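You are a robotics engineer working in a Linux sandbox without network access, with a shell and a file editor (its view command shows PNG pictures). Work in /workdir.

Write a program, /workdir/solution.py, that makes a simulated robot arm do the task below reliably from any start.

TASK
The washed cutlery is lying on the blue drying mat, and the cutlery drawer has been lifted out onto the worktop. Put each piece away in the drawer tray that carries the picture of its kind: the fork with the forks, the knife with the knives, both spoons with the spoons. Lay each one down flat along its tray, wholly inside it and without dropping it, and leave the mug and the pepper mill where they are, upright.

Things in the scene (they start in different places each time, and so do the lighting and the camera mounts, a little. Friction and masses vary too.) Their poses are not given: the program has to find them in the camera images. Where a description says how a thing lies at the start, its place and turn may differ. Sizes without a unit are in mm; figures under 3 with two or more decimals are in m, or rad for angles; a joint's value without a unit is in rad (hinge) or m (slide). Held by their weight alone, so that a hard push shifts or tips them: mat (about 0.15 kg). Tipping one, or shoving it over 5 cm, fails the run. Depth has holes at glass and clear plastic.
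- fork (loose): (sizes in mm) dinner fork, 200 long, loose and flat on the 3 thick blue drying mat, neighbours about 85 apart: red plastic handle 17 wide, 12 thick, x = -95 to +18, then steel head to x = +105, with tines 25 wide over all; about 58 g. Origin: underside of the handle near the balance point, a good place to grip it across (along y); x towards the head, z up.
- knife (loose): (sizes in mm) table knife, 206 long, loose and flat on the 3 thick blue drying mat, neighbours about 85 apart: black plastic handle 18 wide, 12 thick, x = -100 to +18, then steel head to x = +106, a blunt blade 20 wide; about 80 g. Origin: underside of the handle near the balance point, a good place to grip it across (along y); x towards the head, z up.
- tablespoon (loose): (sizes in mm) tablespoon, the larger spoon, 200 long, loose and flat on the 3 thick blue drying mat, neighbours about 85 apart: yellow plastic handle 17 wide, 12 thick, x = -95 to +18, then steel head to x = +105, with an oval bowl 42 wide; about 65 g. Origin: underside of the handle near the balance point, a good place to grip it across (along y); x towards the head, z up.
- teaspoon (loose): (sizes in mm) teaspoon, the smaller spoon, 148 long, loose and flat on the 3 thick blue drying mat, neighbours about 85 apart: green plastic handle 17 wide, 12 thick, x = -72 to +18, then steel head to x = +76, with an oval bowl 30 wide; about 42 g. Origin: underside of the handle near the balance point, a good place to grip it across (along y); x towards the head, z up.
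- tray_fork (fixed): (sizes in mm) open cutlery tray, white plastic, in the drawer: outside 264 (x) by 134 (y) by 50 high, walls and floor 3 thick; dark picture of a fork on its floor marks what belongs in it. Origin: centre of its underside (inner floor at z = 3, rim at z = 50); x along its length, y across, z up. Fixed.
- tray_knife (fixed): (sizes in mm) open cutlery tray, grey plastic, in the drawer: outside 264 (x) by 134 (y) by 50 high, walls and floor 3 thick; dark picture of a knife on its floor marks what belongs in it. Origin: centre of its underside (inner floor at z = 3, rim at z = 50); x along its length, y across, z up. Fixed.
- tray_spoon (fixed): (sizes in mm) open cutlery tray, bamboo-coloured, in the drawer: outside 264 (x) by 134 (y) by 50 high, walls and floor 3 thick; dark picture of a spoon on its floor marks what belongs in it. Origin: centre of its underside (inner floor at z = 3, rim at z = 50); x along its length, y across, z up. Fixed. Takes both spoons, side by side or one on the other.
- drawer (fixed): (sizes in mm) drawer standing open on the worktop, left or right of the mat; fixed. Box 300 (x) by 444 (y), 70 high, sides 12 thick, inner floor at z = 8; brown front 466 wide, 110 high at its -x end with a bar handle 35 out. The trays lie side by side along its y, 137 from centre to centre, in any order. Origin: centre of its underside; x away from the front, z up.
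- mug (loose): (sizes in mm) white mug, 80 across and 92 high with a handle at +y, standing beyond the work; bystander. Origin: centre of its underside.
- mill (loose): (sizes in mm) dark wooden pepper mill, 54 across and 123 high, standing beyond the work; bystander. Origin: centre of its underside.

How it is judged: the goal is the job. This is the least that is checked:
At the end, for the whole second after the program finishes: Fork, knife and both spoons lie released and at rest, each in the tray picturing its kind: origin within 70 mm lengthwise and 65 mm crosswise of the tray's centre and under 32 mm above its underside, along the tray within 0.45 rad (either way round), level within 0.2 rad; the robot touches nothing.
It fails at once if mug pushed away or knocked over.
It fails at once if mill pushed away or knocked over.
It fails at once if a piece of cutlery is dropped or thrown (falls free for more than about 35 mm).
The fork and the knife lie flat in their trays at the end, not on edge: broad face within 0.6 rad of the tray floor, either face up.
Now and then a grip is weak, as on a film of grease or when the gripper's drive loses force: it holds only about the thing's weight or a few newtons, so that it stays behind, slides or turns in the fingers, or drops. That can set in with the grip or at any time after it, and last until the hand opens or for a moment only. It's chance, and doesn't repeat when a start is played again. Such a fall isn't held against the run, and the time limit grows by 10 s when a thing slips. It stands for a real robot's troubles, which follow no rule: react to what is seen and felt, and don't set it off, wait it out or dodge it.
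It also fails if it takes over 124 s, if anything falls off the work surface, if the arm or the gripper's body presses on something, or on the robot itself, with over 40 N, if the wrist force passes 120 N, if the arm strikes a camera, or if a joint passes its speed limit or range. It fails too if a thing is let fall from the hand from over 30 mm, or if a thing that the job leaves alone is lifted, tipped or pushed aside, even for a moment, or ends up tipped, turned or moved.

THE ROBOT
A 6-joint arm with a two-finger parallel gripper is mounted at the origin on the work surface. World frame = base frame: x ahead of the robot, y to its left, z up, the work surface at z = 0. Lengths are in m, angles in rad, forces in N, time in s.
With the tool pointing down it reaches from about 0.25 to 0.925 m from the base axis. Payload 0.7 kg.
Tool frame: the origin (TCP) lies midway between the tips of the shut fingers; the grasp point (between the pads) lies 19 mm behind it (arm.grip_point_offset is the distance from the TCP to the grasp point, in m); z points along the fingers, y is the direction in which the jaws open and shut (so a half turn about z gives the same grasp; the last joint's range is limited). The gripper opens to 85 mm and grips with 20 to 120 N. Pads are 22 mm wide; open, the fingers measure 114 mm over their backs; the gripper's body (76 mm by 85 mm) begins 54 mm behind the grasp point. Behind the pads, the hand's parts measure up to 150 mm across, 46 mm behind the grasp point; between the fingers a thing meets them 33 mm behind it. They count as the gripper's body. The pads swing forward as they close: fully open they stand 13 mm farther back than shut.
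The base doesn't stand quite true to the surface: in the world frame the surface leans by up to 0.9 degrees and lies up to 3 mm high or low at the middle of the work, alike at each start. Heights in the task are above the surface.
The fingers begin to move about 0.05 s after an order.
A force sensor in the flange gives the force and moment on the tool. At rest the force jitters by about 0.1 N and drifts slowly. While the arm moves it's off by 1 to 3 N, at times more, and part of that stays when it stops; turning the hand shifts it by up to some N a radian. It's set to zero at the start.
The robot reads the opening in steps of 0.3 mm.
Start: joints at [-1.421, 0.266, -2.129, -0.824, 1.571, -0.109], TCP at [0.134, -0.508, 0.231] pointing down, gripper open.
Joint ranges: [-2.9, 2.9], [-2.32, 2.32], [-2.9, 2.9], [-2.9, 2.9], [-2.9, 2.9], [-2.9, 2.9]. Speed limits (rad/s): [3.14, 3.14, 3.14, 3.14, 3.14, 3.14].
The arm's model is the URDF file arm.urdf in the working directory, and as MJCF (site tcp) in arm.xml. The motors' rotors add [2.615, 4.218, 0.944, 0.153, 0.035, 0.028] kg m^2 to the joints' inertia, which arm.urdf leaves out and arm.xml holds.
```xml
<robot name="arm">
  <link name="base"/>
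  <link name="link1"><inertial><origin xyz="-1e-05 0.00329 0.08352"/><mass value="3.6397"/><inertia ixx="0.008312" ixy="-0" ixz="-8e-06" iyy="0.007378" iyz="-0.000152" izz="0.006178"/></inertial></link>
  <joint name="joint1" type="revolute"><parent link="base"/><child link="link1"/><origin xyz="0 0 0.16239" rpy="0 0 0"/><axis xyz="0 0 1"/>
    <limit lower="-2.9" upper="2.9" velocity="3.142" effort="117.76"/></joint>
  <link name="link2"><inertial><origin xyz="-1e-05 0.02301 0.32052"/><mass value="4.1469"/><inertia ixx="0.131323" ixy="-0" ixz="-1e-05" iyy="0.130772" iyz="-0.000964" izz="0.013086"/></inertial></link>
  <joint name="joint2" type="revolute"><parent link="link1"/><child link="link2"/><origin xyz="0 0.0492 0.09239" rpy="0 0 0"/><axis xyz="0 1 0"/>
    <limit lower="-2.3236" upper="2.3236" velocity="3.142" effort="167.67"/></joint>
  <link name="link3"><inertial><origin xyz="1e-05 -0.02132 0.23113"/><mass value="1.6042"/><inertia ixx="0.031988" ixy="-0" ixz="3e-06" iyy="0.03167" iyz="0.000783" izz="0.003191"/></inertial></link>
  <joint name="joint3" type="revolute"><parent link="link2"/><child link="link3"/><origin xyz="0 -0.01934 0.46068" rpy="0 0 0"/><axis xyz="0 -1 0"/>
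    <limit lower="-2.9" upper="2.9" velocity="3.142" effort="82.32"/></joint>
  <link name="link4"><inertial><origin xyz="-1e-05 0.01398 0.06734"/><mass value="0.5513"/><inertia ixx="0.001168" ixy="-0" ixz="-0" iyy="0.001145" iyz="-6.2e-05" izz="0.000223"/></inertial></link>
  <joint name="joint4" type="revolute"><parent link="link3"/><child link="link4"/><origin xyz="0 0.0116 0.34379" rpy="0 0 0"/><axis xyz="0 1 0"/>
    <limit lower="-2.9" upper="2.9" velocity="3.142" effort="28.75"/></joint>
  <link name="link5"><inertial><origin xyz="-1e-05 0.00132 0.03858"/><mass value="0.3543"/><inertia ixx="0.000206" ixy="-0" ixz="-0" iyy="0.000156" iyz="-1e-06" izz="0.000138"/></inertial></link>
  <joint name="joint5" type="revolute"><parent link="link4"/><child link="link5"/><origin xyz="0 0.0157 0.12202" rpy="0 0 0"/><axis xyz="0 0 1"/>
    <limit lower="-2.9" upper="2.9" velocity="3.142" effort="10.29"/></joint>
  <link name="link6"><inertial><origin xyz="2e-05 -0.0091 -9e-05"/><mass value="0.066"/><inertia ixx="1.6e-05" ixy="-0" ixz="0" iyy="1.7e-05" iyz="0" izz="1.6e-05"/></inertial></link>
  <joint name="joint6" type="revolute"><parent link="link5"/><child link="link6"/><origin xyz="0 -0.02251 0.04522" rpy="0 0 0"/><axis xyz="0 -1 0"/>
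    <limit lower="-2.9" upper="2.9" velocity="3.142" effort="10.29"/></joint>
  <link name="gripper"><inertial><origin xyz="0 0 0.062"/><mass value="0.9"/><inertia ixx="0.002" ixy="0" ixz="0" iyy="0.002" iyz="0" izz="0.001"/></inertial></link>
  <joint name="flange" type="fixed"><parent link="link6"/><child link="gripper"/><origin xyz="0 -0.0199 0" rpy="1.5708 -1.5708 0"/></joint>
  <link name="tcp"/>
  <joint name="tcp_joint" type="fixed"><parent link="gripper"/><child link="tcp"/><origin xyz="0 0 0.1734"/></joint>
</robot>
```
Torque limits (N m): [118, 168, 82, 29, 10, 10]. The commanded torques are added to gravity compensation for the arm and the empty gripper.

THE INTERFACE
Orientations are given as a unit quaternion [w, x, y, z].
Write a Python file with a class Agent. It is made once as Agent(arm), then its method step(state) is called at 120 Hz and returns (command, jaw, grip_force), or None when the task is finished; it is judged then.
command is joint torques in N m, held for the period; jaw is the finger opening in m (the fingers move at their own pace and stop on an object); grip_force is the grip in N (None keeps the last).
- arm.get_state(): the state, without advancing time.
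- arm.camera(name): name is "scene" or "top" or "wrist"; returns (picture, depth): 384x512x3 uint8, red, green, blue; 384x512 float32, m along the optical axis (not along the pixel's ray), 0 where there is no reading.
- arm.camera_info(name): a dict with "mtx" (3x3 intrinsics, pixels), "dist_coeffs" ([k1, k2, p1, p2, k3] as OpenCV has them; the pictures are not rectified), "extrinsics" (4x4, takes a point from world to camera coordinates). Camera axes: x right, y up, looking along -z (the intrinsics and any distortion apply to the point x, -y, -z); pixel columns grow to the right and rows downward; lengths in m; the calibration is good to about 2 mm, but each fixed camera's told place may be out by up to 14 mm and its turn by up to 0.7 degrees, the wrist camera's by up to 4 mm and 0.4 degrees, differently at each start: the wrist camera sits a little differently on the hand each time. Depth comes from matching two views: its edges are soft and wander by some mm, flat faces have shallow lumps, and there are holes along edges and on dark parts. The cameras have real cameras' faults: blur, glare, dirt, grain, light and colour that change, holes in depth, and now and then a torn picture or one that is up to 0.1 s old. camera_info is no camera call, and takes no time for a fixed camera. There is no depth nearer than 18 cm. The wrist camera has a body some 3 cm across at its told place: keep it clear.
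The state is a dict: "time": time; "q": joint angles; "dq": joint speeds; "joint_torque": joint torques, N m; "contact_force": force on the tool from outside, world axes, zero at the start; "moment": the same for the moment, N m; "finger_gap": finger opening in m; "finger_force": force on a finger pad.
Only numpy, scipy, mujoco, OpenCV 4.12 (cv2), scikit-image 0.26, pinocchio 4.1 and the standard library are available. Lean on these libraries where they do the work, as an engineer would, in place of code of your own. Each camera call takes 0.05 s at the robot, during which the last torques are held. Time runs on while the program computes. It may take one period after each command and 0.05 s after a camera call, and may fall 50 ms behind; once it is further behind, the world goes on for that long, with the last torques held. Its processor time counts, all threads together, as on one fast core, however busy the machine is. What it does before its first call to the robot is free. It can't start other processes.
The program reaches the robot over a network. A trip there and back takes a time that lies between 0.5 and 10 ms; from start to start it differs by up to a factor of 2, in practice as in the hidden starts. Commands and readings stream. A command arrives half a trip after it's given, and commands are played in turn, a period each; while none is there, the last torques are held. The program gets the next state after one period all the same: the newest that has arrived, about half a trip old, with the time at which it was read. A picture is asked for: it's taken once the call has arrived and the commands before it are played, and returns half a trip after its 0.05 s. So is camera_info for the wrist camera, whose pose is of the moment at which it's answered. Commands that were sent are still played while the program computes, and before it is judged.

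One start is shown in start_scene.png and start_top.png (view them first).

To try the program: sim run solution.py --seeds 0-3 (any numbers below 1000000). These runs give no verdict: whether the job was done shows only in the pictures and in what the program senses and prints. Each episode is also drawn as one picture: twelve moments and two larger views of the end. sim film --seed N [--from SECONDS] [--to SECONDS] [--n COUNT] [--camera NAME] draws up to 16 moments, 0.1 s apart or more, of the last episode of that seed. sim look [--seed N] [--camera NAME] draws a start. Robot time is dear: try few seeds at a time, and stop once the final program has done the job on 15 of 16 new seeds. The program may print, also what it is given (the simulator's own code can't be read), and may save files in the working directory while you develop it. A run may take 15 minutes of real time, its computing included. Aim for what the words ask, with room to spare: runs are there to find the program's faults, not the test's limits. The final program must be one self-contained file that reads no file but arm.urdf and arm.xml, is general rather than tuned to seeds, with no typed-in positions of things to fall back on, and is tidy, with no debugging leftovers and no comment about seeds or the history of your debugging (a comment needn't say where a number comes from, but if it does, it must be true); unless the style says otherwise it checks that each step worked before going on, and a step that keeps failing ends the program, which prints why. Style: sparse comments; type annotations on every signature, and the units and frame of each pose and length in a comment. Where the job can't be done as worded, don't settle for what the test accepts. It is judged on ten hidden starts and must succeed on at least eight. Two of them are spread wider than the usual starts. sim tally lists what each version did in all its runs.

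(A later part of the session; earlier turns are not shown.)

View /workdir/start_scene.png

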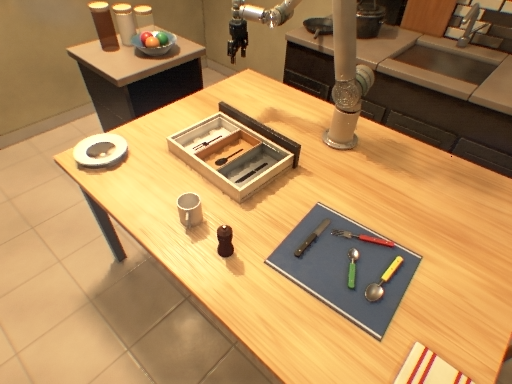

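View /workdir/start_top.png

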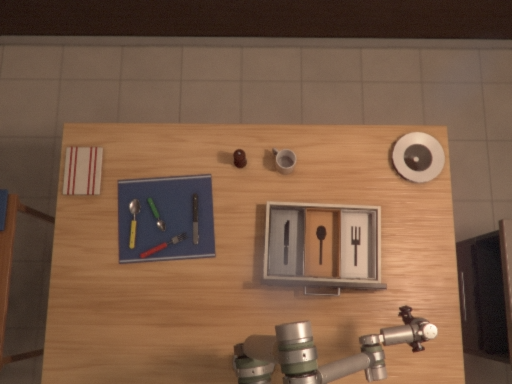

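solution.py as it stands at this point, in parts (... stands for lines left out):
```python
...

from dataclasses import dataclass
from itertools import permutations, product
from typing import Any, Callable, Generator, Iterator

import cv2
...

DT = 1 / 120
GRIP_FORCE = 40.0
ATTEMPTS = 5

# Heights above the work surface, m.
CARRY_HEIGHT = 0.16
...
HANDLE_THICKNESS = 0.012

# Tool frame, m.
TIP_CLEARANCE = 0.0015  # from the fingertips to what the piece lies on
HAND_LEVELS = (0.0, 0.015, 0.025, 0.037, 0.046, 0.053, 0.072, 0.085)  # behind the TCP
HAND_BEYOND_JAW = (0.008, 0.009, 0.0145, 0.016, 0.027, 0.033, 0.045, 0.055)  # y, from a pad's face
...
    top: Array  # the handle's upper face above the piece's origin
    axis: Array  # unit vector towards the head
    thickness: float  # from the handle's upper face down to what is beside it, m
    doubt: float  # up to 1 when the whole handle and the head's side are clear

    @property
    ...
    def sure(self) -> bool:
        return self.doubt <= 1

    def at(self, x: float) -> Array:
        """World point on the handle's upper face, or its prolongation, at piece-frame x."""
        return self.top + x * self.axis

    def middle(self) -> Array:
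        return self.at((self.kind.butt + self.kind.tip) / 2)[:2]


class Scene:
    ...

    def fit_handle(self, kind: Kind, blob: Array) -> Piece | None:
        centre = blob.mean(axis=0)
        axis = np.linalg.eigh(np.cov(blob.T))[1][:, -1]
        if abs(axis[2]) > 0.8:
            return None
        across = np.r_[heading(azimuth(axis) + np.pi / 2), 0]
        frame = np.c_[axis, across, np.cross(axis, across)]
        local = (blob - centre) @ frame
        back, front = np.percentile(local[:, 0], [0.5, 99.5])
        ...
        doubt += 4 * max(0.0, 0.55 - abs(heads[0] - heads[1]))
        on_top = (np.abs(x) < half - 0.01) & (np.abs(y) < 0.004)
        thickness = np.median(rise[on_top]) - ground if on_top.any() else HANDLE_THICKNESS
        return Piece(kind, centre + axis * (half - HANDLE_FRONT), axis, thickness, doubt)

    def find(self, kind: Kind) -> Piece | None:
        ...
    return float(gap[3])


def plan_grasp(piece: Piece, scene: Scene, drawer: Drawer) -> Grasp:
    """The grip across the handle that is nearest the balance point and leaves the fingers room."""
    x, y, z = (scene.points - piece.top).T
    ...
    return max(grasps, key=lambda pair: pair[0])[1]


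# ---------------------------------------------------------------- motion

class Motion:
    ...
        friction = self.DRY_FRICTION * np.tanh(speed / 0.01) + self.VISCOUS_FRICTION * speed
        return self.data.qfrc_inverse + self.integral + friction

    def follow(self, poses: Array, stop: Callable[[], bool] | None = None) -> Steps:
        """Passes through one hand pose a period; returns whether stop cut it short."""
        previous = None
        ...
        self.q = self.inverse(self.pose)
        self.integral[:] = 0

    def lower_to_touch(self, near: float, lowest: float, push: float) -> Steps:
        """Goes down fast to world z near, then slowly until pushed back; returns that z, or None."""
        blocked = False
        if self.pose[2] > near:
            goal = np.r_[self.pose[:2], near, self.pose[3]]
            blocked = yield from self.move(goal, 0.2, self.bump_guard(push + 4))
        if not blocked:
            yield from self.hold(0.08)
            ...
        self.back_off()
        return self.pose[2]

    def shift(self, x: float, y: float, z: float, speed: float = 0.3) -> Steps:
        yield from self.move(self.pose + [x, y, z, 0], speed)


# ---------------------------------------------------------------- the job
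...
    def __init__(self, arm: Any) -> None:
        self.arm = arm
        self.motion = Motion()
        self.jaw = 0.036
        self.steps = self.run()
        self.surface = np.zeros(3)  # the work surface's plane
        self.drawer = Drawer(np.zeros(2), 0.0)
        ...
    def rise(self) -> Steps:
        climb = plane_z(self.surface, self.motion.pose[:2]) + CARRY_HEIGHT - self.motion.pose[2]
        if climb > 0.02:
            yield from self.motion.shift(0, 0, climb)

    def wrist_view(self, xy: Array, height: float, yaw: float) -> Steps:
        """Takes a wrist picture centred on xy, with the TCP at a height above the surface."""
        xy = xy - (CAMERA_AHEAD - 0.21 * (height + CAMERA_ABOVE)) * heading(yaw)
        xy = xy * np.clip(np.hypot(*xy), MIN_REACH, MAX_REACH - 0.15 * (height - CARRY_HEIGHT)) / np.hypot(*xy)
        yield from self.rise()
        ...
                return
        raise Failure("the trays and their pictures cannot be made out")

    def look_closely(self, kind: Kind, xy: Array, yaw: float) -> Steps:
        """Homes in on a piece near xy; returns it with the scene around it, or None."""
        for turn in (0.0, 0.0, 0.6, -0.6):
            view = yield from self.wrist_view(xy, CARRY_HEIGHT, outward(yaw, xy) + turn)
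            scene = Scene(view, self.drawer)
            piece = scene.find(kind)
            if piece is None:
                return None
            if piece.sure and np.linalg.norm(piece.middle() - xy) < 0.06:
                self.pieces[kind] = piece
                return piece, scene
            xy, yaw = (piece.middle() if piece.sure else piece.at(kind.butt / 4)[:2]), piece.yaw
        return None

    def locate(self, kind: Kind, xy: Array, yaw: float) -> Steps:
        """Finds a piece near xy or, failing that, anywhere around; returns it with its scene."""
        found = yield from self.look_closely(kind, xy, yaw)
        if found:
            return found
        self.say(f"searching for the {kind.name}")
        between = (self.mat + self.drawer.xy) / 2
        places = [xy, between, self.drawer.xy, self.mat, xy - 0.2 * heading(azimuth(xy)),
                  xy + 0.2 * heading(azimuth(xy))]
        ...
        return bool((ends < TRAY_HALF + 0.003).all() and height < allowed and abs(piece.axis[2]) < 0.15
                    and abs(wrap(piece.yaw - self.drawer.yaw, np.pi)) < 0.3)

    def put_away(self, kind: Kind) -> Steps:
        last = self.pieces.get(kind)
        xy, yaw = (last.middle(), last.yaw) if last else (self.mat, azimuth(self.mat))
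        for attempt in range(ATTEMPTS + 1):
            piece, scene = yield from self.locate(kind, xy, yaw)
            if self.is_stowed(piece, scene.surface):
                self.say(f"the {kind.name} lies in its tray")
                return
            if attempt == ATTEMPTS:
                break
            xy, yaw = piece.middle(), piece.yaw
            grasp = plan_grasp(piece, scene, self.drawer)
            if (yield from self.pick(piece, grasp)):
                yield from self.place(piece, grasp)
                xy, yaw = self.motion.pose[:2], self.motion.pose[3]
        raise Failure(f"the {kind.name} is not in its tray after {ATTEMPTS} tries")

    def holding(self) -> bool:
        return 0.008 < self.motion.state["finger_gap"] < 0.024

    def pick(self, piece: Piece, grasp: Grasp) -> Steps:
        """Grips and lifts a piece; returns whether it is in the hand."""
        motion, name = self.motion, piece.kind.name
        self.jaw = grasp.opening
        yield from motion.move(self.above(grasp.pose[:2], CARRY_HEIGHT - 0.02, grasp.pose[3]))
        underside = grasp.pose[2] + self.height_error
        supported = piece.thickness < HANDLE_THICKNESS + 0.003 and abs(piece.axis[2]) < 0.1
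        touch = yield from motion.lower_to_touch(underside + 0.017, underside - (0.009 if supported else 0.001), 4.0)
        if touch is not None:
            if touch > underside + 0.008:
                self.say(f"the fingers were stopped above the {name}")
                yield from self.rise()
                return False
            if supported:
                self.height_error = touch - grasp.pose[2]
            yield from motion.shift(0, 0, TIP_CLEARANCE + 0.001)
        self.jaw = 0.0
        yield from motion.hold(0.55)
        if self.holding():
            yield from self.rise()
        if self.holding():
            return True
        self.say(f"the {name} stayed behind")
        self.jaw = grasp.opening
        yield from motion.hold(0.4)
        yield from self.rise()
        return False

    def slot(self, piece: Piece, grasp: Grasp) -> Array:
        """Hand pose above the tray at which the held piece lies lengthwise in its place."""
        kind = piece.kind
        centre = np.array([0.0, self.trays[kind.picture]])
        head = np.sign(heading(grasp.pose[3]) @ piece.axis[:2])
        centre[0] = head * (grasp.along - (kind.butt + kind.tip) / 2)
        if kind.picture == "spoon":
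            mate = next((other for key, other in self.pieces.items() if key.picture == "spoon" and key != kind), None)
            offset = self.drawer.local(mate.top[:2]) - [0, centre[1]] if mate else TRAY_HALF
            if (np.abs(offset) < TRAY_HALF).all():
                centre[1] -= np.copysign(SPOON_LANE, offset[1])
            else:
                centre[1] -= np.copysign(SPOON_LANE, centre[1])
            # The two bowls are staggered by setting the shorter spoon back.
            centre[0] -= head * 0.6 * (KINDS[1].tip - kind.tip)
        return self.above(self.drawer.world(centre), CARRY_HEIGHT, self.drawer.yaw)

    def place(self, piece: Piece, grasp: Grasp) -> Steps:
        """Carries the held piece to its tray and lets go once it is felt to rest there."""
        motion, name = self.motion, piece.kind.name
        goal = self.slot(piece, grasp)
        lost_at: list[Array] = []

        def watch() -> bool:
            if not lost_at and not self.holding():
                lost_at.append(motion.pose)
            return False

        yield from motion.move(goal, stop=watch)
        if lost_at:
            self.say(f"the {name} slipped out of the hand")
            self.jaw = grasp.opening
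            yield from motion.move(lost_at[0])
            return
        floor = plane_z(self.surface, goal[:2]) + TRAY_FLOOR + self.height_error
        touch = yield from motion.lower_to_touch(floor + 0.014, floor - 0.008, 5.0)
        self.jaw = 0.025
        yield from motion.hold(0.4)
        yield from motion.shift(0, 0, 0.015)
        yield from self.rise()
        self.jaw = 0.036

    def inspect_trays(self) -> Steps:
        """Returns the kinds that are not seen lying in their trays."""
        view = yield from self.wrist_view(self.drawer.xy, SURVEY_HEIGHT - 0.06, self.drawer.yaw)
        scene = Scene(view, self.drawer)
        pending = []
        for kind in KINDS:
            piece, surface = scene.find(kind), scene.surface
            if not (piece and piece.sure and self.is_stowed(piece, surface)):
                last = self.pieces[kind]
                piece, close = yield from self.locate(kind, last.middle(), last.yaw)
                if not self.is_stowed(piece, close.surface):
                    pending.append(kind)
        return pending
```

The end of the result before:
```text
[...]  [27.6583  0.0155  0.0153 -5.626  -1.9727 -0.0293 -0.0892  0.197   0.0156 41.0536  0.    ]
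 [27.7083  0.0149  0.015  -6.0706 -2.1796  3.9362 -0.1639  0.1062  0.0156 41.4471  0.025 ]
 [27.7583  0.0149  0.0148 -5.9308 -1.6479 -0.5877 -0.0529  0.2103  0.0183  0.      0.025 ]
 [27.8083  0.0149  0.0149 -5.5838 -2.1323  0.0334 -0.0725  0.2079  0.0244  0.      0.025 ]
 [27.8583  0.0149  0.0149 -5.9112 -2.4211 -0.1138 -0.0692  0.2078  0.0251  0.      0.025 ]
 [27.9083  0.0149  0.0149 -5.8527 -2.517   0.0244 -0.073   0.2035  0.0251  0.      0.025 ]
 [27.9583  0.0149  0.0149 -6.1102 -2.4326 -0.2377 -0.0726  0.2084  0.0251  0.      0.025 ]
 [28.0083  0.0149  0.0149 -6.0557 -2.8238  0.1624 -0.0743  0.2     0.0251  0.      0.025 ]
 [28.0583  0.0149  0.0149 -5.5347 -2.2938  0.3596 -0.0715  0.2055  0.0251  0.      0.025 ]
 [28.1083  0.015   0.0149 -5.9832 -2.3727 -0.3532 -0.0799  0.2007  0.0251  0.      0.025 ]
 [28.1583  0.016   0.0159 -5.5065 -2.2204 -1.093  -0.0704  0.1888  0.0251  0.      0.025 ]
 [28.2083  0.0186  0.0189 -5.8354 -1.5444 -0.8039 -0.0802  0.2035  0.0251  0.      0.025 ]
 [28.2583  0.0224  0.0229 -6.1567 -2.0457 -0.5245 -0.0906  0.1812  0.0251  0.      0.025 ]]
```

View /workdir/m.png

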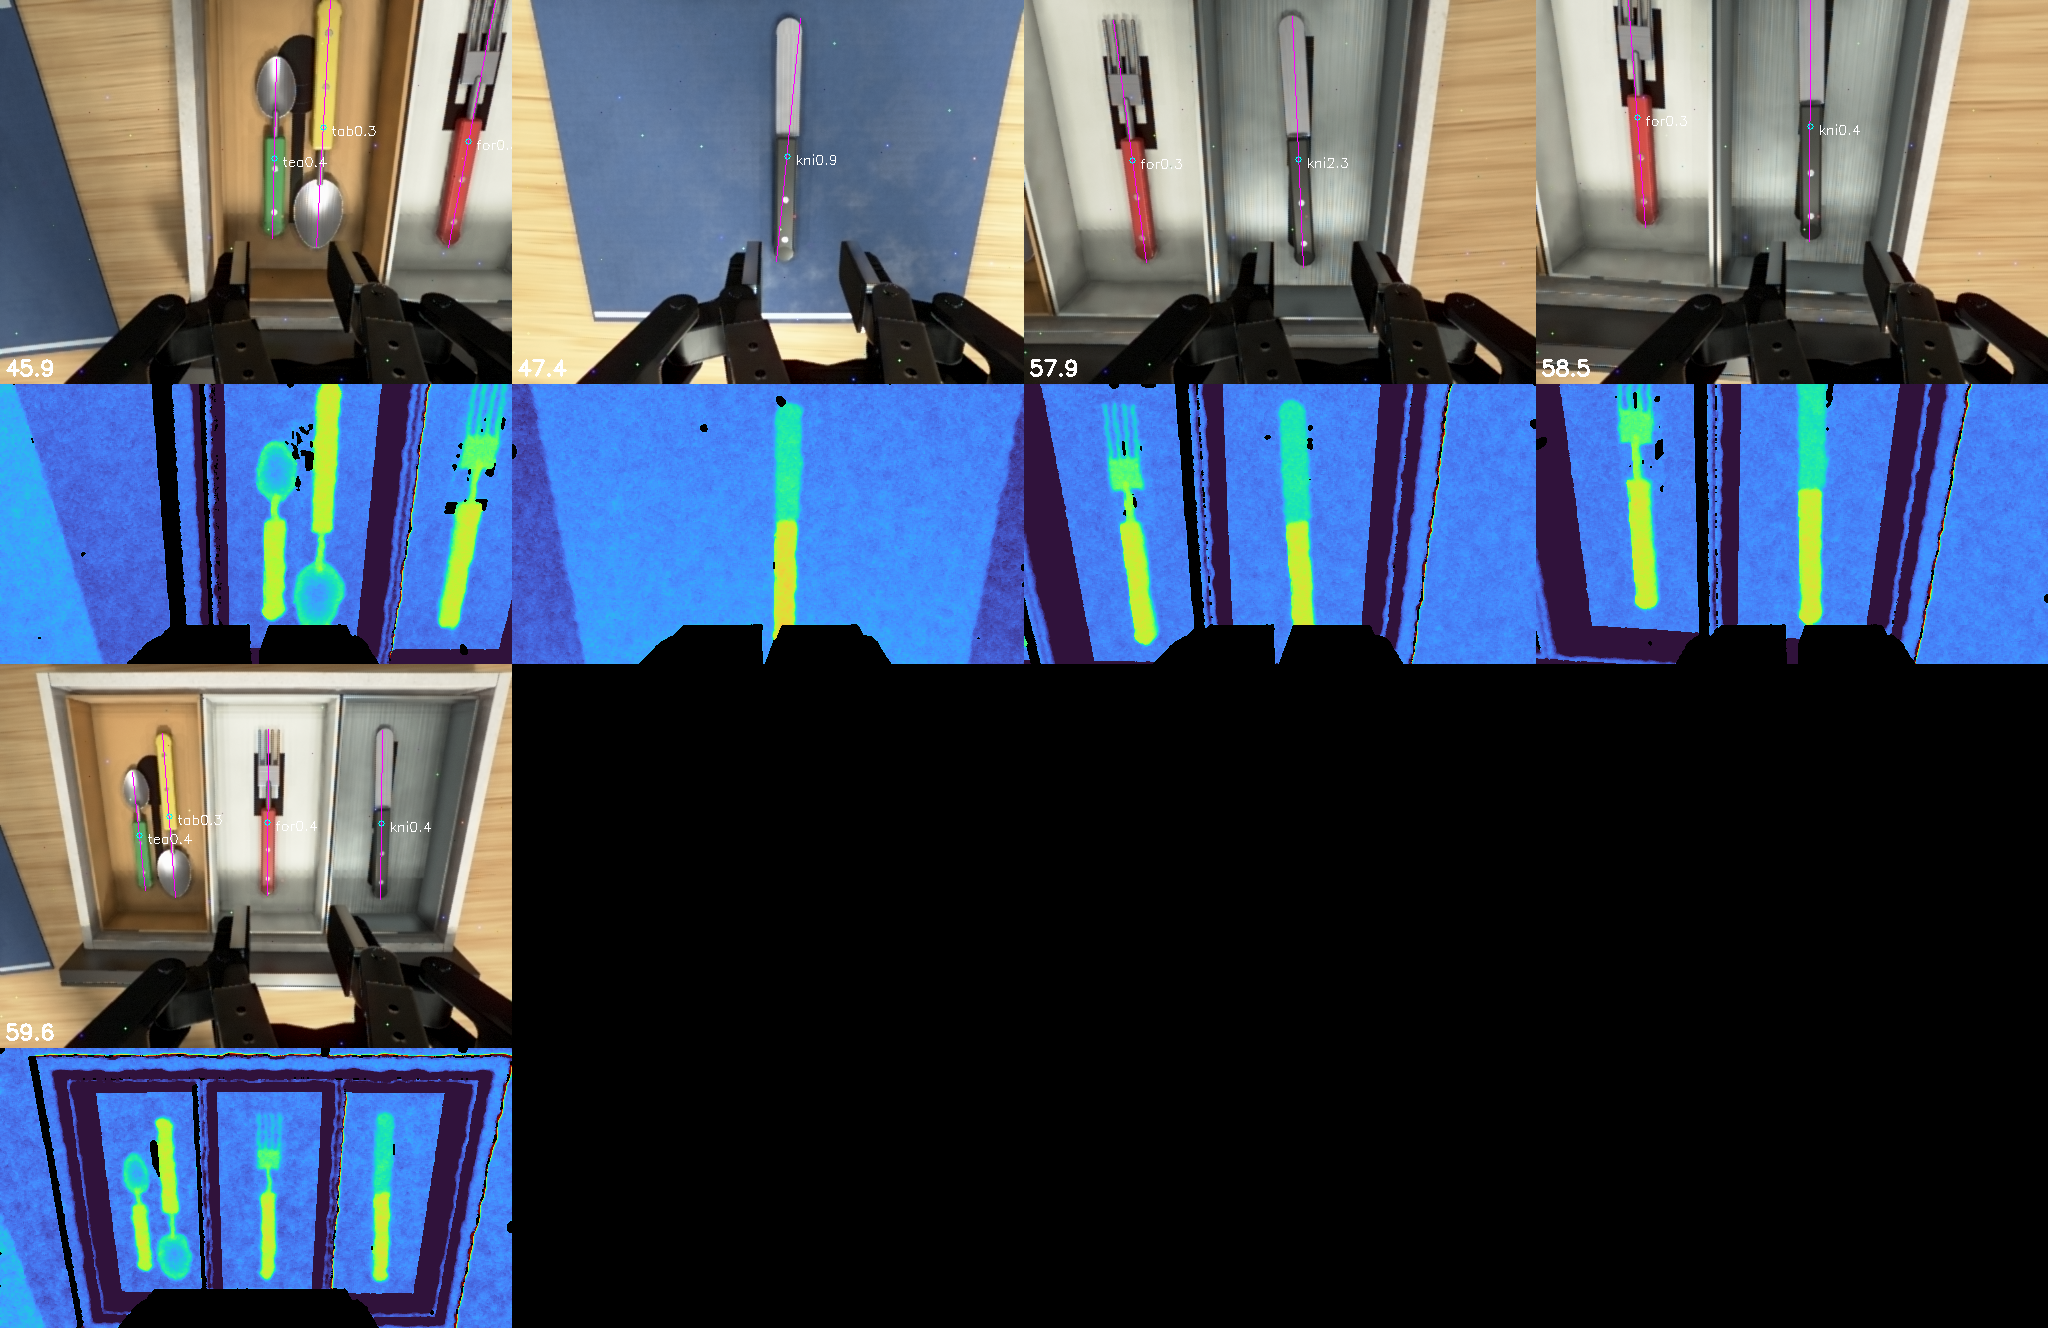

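```bash
cd /workdir; cat > ed.py <<'E'
s=open('solution.py').read()
def rep(a,b):
    global s
    assert s.count(a)==1,(s.count(a),a); s=s.replace(a,b)
def between(a,b,new):
    global s
    i=s.index(a); j=s.index(b,i) if b else len(s); s=s[:i]+new+s[j:]
rep("Generator, Iterator","Generator, Iterable, Iterator")
rep("ATTEMPTS = 5\n","ATTEMPTS = 6\nOPENINGS = (0.036, 0.031, 0.026)  # of the jaws for a pick, m\nRELEASE_OPENING = 0.025  # m\n")
rep("""        axis = np.linalg.eigh(np.cov(blob.T))[1][:, -1]
        if abs""","""        axis = np.linalg.eigh(np.cov(blob.T))[1][:, -1]
        along = (blob - centre) @ axis
        shaft = blob[np.abs(along) < 0.85 * np.percentile(np.abs(along), 98)]
        axis = np.linalg.eigh(np.cov(shaft.T))[1][:, -1]
        if abs""")
rep("""    def middle(self) -> Array:
        return self.at((self.kind.butt + self.kind.tip) / 2)[:2]
""","""    def focus(self) -> Array:
        \"\"\"World xy to centre a picture on, so that it holds the handle and the start of the head.\"\"\"
        return self.at(self.kind.butt / 5)[:2]
""")
s=s.replace(".middle()",".focus()")
between("def plan_grasp(","# ---------------------------------------------------------------- motion",'''def obstacles_around(piece: Piece, scene: Scene, drawer: Drawer) -> Array:
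    """World points on the other things and the drawer's walls near a piece."""
    x, y = ((scene.points[:, :2] - piece.top[:2]) @ rotation(piece.yaw)).T
    z = scene.points[:, 2] - piece.top[2]
    own_half = np.where(x < HANDLE_FRONT, HANDLE_WIDTH / 2, piece.kind.head_half) + 0.006
    own = (np.abs(y) < own_half) & (z < x * np.tan(np.arcsin(piece.axis[2])) + 0.008)
    things = scene.points[~own & (scene.rise > 0.004) & (np.hypot(x, y) < 0.16)][::2]
    grid = piece.top[:2] + (np.indices((96, 96)).reshape(2, -1).T - 48) * 0.0025
    model = drawer_heights(drawer.local(grid), 0.0)
    walls = np.c_[grid, model + plane_z(scene.surface, grid)][model > TRAY_FLOOR]
    return np.r_[things, walls]


def hand_yaws(yaw: float, xy: Array) -> list[float]:
    """The last joint's choices for jaws across a heading at xy, the outward one first."""
    first = outward(yaw, xy)
    turn = wrap(first + np.pi - azimuth(xy))
    return [first, azimuth(xy) + turn] if abs(turn) < 2.4 else [first]


def plan_grasp(piece: Piece, obstacles: Array) -> Grasp:
    """The grip across the handle that is nearest the balance point and leaves the fingers room."""
    grasps = []
    for along, opening in product((0.0, -0.012, 0.008, -0.025, -0.04), OPENINGS):
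        point = piece.at(along) - [0, 0, HANDLE_THICKNESS / np.hypot(*piece.axis[:2])]
        for rank, yaw in enumerate(hand_yaws(piece.yaw, point)):
            pose = np.r_[point, yaw]
            grasp = Grasp(pose, opening, along, hand_clearance(pose, opening, obstacles))
            merit = min(grasp.clearance, 0.005) - 0.12 * abs(along) + 0.25 * opening - 0.001 * rank
            grasps.append((merit, grasp))
    return max(grasps, key=lambda pair: pair[0])[1]


def plan_drag(piece: Piece, grasp: Grasp, obstacles: Array) -> tuple[Array, Array]:
    """Hand pose of shut fingers on the handle, and the world xy travel that brings it into the open."""
    drags = []
    for turn, distance in product(np.arange(8) * np.pi / 4, (0.025, 0.045)):
        way = np.r_[heading(piece.yaw + turn), 0, 0]
        gain = min(hand_clearance(grasp.pose + distance * way, OPENINGS[0], obstacles), 0.012)
        for yaw, lead in product(hand_yaws(piece.yaw + np.pi / 2, piece.top), (0.0, 0.008)):
            pose = np.r_[piece.at(-0.005), yaw] + lead * way
            room = min(hand_clearance(pose + part * distance * way, 0.0, obstacles) for part in (0, 0.5, 1))
            merit = gain + 5 * min(room, 0.003) - 0.05 * distance - 0.1 * lead - 0.002 * abs(np.cos(turn))
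            drags.append((merit, pose, distance * way[:2]))
    return max(drags, key=lambda drag: drag[0])[1:]


''')
rep("def follow(self, poses: Array,","def follow(self, poses: Iterable[Array],")
rep("""lowest: float, push: float) -> Steps:
        \"\"\"Goes down fast to world z near, then slowly until pushed back; returns that z, or None.\"\"\"""","""lowest: float, push: float, speed: float = 0.18) -> Steps:
        \"\"\"Goes down at speed to world z near, then slowly until pushed back; returns that z, or None.\"\"\"""")
rep("self.move(goal, 0.2, self.bump_guard(push + 4))","self.move(goal, speed, self.bump_guard(push + 4))")
rep("""    def shift(self, x: float, y: float, z: float, speed: float = 0.3) -> Steps:
        yield from self.move(self.pose + [x, y, z, 0], speed)
""","""    def lift(self, height: float) -> Steps:
        yield from self.move(self.pose + [0, 0, height, 0], 0.35)

    def sidestep(self, travel: Array, speed: float) -> Steps:
        \"\"\"Moves by a world xy travel unless something is in the way.\"\"\"
        if (yield from self.move(self.pose + np.r_[travel, 0, 0], speed, self.bump_guard(12.0))):
            self.back_off()

    def rub(self, travel: Array, force_z: float) -> Steps:
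        \"\"\"Moves by a world xy travel while giving way in z to keep the sensed vertical force at force_z.\"\"\"
        start = self.pose

        def poses() -> Iterator[Array]:
            z = start[2]
            for u in np.linspace(0, 1, int(np.hypot(*travel) / 0.03 / DT)):
                z += np.clip(0.001 * (self.force[2] - force_z), -0.005, 0.02) * DT
                yield np.r_[start[:2] + travel * u * u * (3 - 2 * u), z, start[3]]

        yield from self.follow(poses(), self.bump_guard(20.0))
        self.back_off()
""")
rep("self.motion.shift(0, 0, climb)","self.motion.lift(climb)")
rep("0.21 * (height","0.16 * (height")
rep("self.jaw = 0.036\n        self.steps","self.jaw = OPENINGS[0]\n        self.steps")
between("    def look_closely(","    def locate(",'''    def look_closely(self, kind: Kind, xy: Array, yaw: float) -> Steps:
        """Homes in on a piece near xy; returns it with the scene around it, or None."""
        views = []
        for turn in (0.0, 0.0, 0.6, -0.6):
            view = yield from self.wrist_view(xy, CARRY_HEIGHT, outward(yaw, xy) + turn)
            scene = Scene(view, self.drawer)
            piece = scene.find(kind)
            if piece is None:
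                break
            if np.linalg.norm(piece.focus() - xy) < 0.05:
                views.append((piece, scene))
                if piece.sure:
                    break
            xy, yaw = piece.focus(), piece.yaw
        best = min(views, key=lambda found: found[0].doubt, default=None)
        if best is None or best[0].doubt > 2.5:
            return None
        self.pieces[kind] = best[0]
        return best

''')
between("    def put_away(","    def slot(",'''    def put_away(self, kind: Kind) -> Steps:
        last = self.pieces.get(kind)
        xy, yaw = (last.focus(), last.yaw) if last else (self.mat, azimuth(self.mat))
        room_needed = -0.001  # hand clearance below which the piece is dragged clear first, m
        may_topple = True
        for attempt in range(ATTEMPTS + 1):
            piece, scene = yield from self.locate(kind, xy, yaw)
            if self.is_stowed(piece, scene.surface):
                self.say(f"the {kind.name} lies in its tray")
                return
            if attempt == ATTEMPTS:
                break
            xy, yaw = piece.focus(), piece.yaw
            obstacles = obstacles_around(piece, scene, self.drawer)
            grasp = plan_grasp(piece, obstacles)
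            if grasp.clearance < room_needed:
                yield from self.drag_clear(piece, *plan_drag(piece, grasp, obstacles))
                room_needed = -0.02
            elif may_topple and piece.on_edge:
                yield from self.topple(piece, grasp, obstacles)
                may_topple = False
            elif (yield from self.pick(piece, grasp)):
                xy = yield from self.place(piece, grasp)
                yaw, room_needed, may_topple = self.motion.pose[3], -0.001, True
            else:
                room_needed = 0.003
            self.jaw = OPENINGS[0]
        raise Failure(f"the {kind.name} is not in its tray after {ATTEMPTS} tries")

    def drag_clear(self, piece: Piece, pose: Array, travel: Array) -> Steps:
        """Draws a piece that the fingers cannot straddle into the open with their tips."""
        self.say(f"dragging the {piece.kind.name} into the open")
        motion, top = self.motion, pose[2] + self.height_error
        self.jaw = 0.0
        yield from motion.move(self.above(pose[:2], CARRY_HEIGHT - 0.02, pose[3]))
        yield from motion.hold(0.1)
        tare = motion.force[2]
        touch = yield from motion.lower_to_touch(top + 0.008, top - 0.008, 3.0, 0.09)
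        if touch is not None and touch < top + 0.006:
            yield from motion.rub(travel, tare + 4.0)
        yield from self.rise()

    def topple(self, piece: Piece, grasp: Grasp, obstacles: Array) -> Steps:
        """Tips a piece that stands on edge by brushing a fingertip across its top."""
        self.say(f"tipping the {piece.kind.name} off its edge")
        motion = self.motion
        self.jaw = OPENINGS[-1]
        pose = np.r_[piece.at(grasp.along) - [0, 0, 0.004], grasp.pose[3]]
        across = np.r_[heading(pose[3] + np.pi / 2), 0, 0] * (self.jaw / 2 + 0.01)
        travel = max((across, -across), key=lambda way: hand_clearance(pose + way, self.jaw, obstacles))
        yield from motion.move(self.above(pose[:2], CARRY_HEIGHT - 0.02, pose[3]))
        level = pose[2] + self.height_error
        if (yield from motion.lower_to_touch(level + 0.008, level, 4.0, 0.09)) is None:
            yield from motion.sidestep(travel[:2], 0.15)
        yield from self.rise()

    def holding(self) -> bool:
        return self.motion.state["finger_gap"] > 0.003

    def gripping(self) -> bool:
        state = self.motion.state
        return 0.008 < state["finger_gap"] < 0.024 and state["finger_force"] > GRIP_FORCE / 3

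    def release(self) -> Steps:
        self.jaw = max(RELEASE_OPENING, self.motion.state["finger_gap"] + 0.006)
        yield from self.motion.hold(0.35)
        yield from self.motion.lift(0.015)
        yield from self.rise()

    def pick(self, piece: Piece, grasp: Grasp) -> Steps:
        """Grips and lifts a piece; returns whether it is in the hand."""
        motion, name = self.motion, piece.kind.name
        self.jaw = grasp.opening
        yield from motion.move(self.above(grasp.pose[:2], CARRY_HEIGHT - 0.02, grasp.pose[3]))
        underside = grasp.pose[2] + self.height_error
        supported = piece.thickness < HANDLE_THICKNESS + 0.003 and abs(piece.axis[2]) < 0.1
        touch = yield from motion.lower_to_touch(underside + 0.019, underside - (0.01 if supported else 0.001),
                                                 4.0, 0.18 if grasp.clearance > 0.004 else 0.07)
        if touch is not None:
            if touch > underside + 0.009:
                self.say(f"the fingers were stopped above the {name}")
                yield from self.rise()
                return False
            if supported:
                self.height_error = touch - grasp.pose[2]
            yield from motion.lift(TIP_CLEARANCE)
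        gripped_at = motion.pose[2]
        self.jaw = 0.0
        yield from motion.hold(0.45)
        if not self.gripping():
            self.say(f"no firm grip on the {name}")
            yield from self.release()
            return False
        yield from self.rise()
        if self.gripping():
            return True
        self.say(f"the grip on the {name} gave way")
        if self.holding():
            yield from self.put_back(piece, gripped_at)
        return False

    def put_back(self, piece: Piece, z: float) -> Steps:
        """Lays the held piece down under the hand, where it was gripped at world z."""
        if not (yield from self.lay_down(z)):
            raise Failure(f"the {piece.kind.name} cannot be laid down")

    def lay_down(self, floor: float) -> Steps:
        """Lowers the held piece onto world z floor and lets go; returns False if it is stuck too high for that."""
        motion = self.motion
        yield from motion.lower_to_touch(floor + 0.015, floor - 0.015, 5.0)
        # A piece that has turned in the fingers lands on one end; pressing and rocking lays it flat.
        for rock in (0.0, 0.012, -0.024, 0.024, -0.012):
            if motion.pose[2] < floor + (0.016 if rock else 0.007) or not self.holding():
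                break
            yield from motion.lift(0.001)
            if rock:
                yield from motion.sidestep(rock * heading(motion.pose[3]), 0.05)
            yield from motion.lower_to_touch(floor + 0.015, floor - 0.015, 11.0, 0.05)
        if self.holding() and motion.pose[2] > floor + 0.022:
            yield from self.rise()
            return False
        yield from self.release()
        return True

''')
between("    def place(","    def inspect_trays(",'''    def place(self, piece: Piece, grasp: Grasp) -> Steps:
        """Carries the held piece to its tray and lays it down; returns the world xy at which it left the hand."""
        motion, name = self.motion, piece.kind.name
        goal = self.slot(piece, grasp)
        held_until = motion.pose

        def track() -> bool:
            nonlocal held_until
            if self.holding():
                held_until = motion.pose
            return False

        yield from motion.move(goal, stop=track)
        if not self.holding():
            self.say(f"the {name} slipped out of the hand")
            return held_until[:2]
        if not (yield from self.lay_down(plane_z(self.surface, goal[:2]) + TRAY_FLOOR + self.height_error)):
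            self.say(f"the {name} does not go down into its tray")
            yield from motion.move(self.above(grasp.pose[:2], CARRY_HEIGHT, grasp.pose[3]))
            yield from self.put_back(piece, grasp.pose[2] + self.height_error)
        head = np.sign(heading(grasp.pose[3]) @ piece.axis[:2])
        return motion.pose[:2] + head * (piece.kind.butt / 5 - grasp.along) * heading(motion.pose[3])

''')
rep("""    def at(self, x""","""    @property
    def on_edge(self) -> bool:
        return self.kind.picture != "spoon" and 0.0158 < self.thickness < 0.023 and self.width < 0.0135

    def at(self, x""")
rep("    doubt: float  # up","    width: float  # of the handle as seen, m\n    doubt: float  # up")
rep("axis, thickness, doubt)","axis, thickness, left - right, doubt)")
rep("TIP_CLEARANCE = 0.0015  # from the fingertips to what the piece lies on","TIP_CLEARANCE = 0.003  # from the open fingertips to what the piece lies on")
open('solution.py','w').write(s)
E
python ed.py; sed -i 's/p.middle()/p.at((p.kind.butt+p.kind.tip)\/2)[:2]/g; s/th {p.thickness:.4f}/th {p.thickness:.4f} w {p.width:.4f}/' wrap.txt
cat > inj.txt <<'E'

_B=Agent
class Agent(_B):
    """Test only: opens the jaws at a chosen place of each piece's first carry."""
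    def __init__(s,arm):
        super().__init__(arm); s.done=set(); s.armed=None; s.until=-1
    def place(s,p,g):
        if p.kind.name not in s.done and p.kind.name in INJ:
            s.done.add(p.kind.name); s.armed=INJ[p.kind.name]
        r=yield from super().place(p,g); s.armed=None; return r
    def step(s,st):
        r=super().step(st)
        if r and s.armed is not None and abs(s.drawer.local(s.motion.pose[:2])[1])<s.armed:
            s.armed=None; s.until=st['time']+.2; s.say('INJECT')
        if r and st['time']<s.until: return r[0],.024,r[2]
        return r
E
(cat solution.py wrap.txt inj.txt; echo "INJ={'fork':.31,'tablespoon':.24,'teaspoon':.2,'knife':.19}") > dbg.py; sim run dbg.py --seeds 2
```

```text
seed 2: ran (98.62 s, 1.62 s of it while the program computed)
  peaks (forces smoothed over 0.04 s; joint_speed as a share of its limit): {'wrist_N': 12.21, 'joint_speed': 0.64}
  printed:
       9.1 s  trays from right to left: spoon, fork, knife
      11.8 s     pick fork top [0.4935 0.2716 0.0069] ax [-0.81  0.59 -0.01] th 0.0121 w 0.0165 doubt 0.41 open 0.036 along 0.0 clr 0.0342
      14.4 s     touch near 0.0139 low -0.0151 -> -0.0047983994835083255 herr 0.0000
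      16.1 s     gap 0.0156 f 41.3
      17.2 s  INJECT
      18.3 s  the fork slipped out of the hand
      19.1 s     fork at [-17.  87.] yaw -0.02 pitch -0.01 h 11.6 doubt 0.31 False
      19.1 s  dragging the fork into the open
      23.6 s     touch near 0.0311 low 0.0151 -> 0.024068107994096838 herr 0.0003
      27.6 s     fork at [-16. 132.] yaw -0.05 pitch -0.00 h 11.7 doubt 0.28 False
      27.6 s     pick fork top [ 0.4579 -0.2546  0.0219] ax [-0.99  0.13 -0.  ] th 0.0119 w 0.0164 doubt 0.28 open 0.036 along 0.0 clr 0.0121
      30.2 s     touch near 0.0292 low 0.0002 -> 0.010720358996299834 herr 0.0003
      31.8 s     gap 0.0156 f 40.9
      34.5 s     touch near 0.0279 low -0.0021 -> 0.01577996759057823 herr 0.0008
      38.0 s     fork at [3. 4.] yaw -0.04 pitch 0.00 h 12.1 doubt 0.55 True
      38.0 s  the fork lies in its tray
      40.4 s     pick tablespoon top [0.4417 0.1911 0.0079] ax [-0.85  0.52 -0.01] th 0.0121 w 0.0164 doubt 0.20 open 0.036 along 0.0 clr 0.0372
      43.1 s     touch near 0.0158 low -0.0132 -> -0.0036298176285690376 herr 0.0008
      44.7 s     gap 0.0156 f 40.9
      45.8 s  INJECT
      47.0 s  the tablespoon slipped out of the hand
      48.6 s     tablespoon at [-18. 241.] yaw -0.08 pitch -0.00 h 11.6 doubt 0.29 False
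      48.6 s  dragging the tablespoon into the open
      53.0 s     touch near 0.0311 low 0.0151 -> 0.023973419620203357 herr 0.0004
      57.0 s     tablespoon at [-29. 268.] yaw 0.06 pitch 0.00 h 11.8 doubt 0.27 False
      57.0 s     pick tablespoon top [ 0.4442 -0.2545  0.0222] ax [-1.    0.02  0.  ] th 0.0120 w 0.0165 doubt 0.27 open 0.036 along 0.0 clr 0.0108
      59.6 s     touch near 0.0296 low 0.0006 -> 0.010714997784233404 herr 0.0004
      61.2 s     gap 0.0156 f 40.9
      64.1 s     touch near 0.0297 low -0.0003 -> 0.017444999795819177 herr 0.0005
      66.0 s     tablespoon at [ 1. 20.] yaw -0.00 pitch -0.00 h 11.8 doubt 0.41 True
      66.0 s  the tablespoon lies in its tray
      68.3 s     pick teaspoon top [0.4575 0.0852 0.0094] ax [-0.8   0.59 -0.01] th 0.0120 w 0.0165 doubt 0.35 open 0.036 along 0.0 clr 1.0000
      71.0 s     touch near 0.0170 low -0.0120 -> -0.002204207500809241 herr 0.0005
      72.6 s     gap 0.0156 f 40.9
      73.6 s  INJECT
      74.7 s  the teaspoon slipped out of the hand
      76.5 s     teaspoon at [-23. 259.] yaw 0.61 pitch 0.04 h 19.4 doubt 0.47 False
      76.5 s     pick teaspoon top [ 0.446  -0.2621  0.03  ] ax [-0.87 -0.5   0.04] th 0.0187 w 0.0117 doubt 0.47 open 0.036 along 0.0 clr 0.0106
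      79.0 s     touch near 0.0373 low 0.0173 -> None herr 0.0004
      80.2 s     gap 0.0108 f 42.8
      83.2 s     touch near 0.0302 low 0.0002 -> 0.02103531319933824 herr 0.0004
      85.1 s     teaspoon at [ 18. -18.] yaw -0.00 pitch 0.03 h 19.6 doubt 0.57 True
      85.1 s  the teaspoon lies in its tray
      88.4 s     pick knife top [0.5454 0.3206 0.0061] ax [-0.8   0.6  -0.01] th 0.0121 w 0.0167 doubt 0.24 open 0.036 along 0.0 clr 1.0000
      91.1 s     touch near 0.0135 low -0.0155 -> -0.005552187479127252 herr 0.0004
      92.7 s     gap 0.0166 f 40.6
      94.2 s  INJECT
      94.7 s  the knife slipped out of the hand
      96.0 s     knife at [  1. -49.] yaw 0.01 pitch 0.01 h 11.9 doubt 0.41 True
      96.0 s  the knife lies in its tray
      97.0 s     fork at [1. 0.] yaw -0.00 pitch 0.00 h 11.6 doubt 0.38 True
      97.0 s     tablespoon at [ 2. 20.] yaw -0.02 pitch 0.00 h 11.6 doubt 0.55 True
      97.0 s     teaspoon at [ 16. -19.] yaw -0.01 pitch 0.03 h 19.0 doubt 0.37 True
      97.0 s     knife at [  1. -48.] yaw 0.01 pitch 0.00 h 12.0 doubt 0.29 True
      97.0 s  done: all four pieces were seen lying in their trays
    saved 7 camerr [0.004 0.004]
seed 2 drawn, picture: /workdir/pics/film_8_2.png
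1 run
```

View /workdir/pics/film_8_2.png

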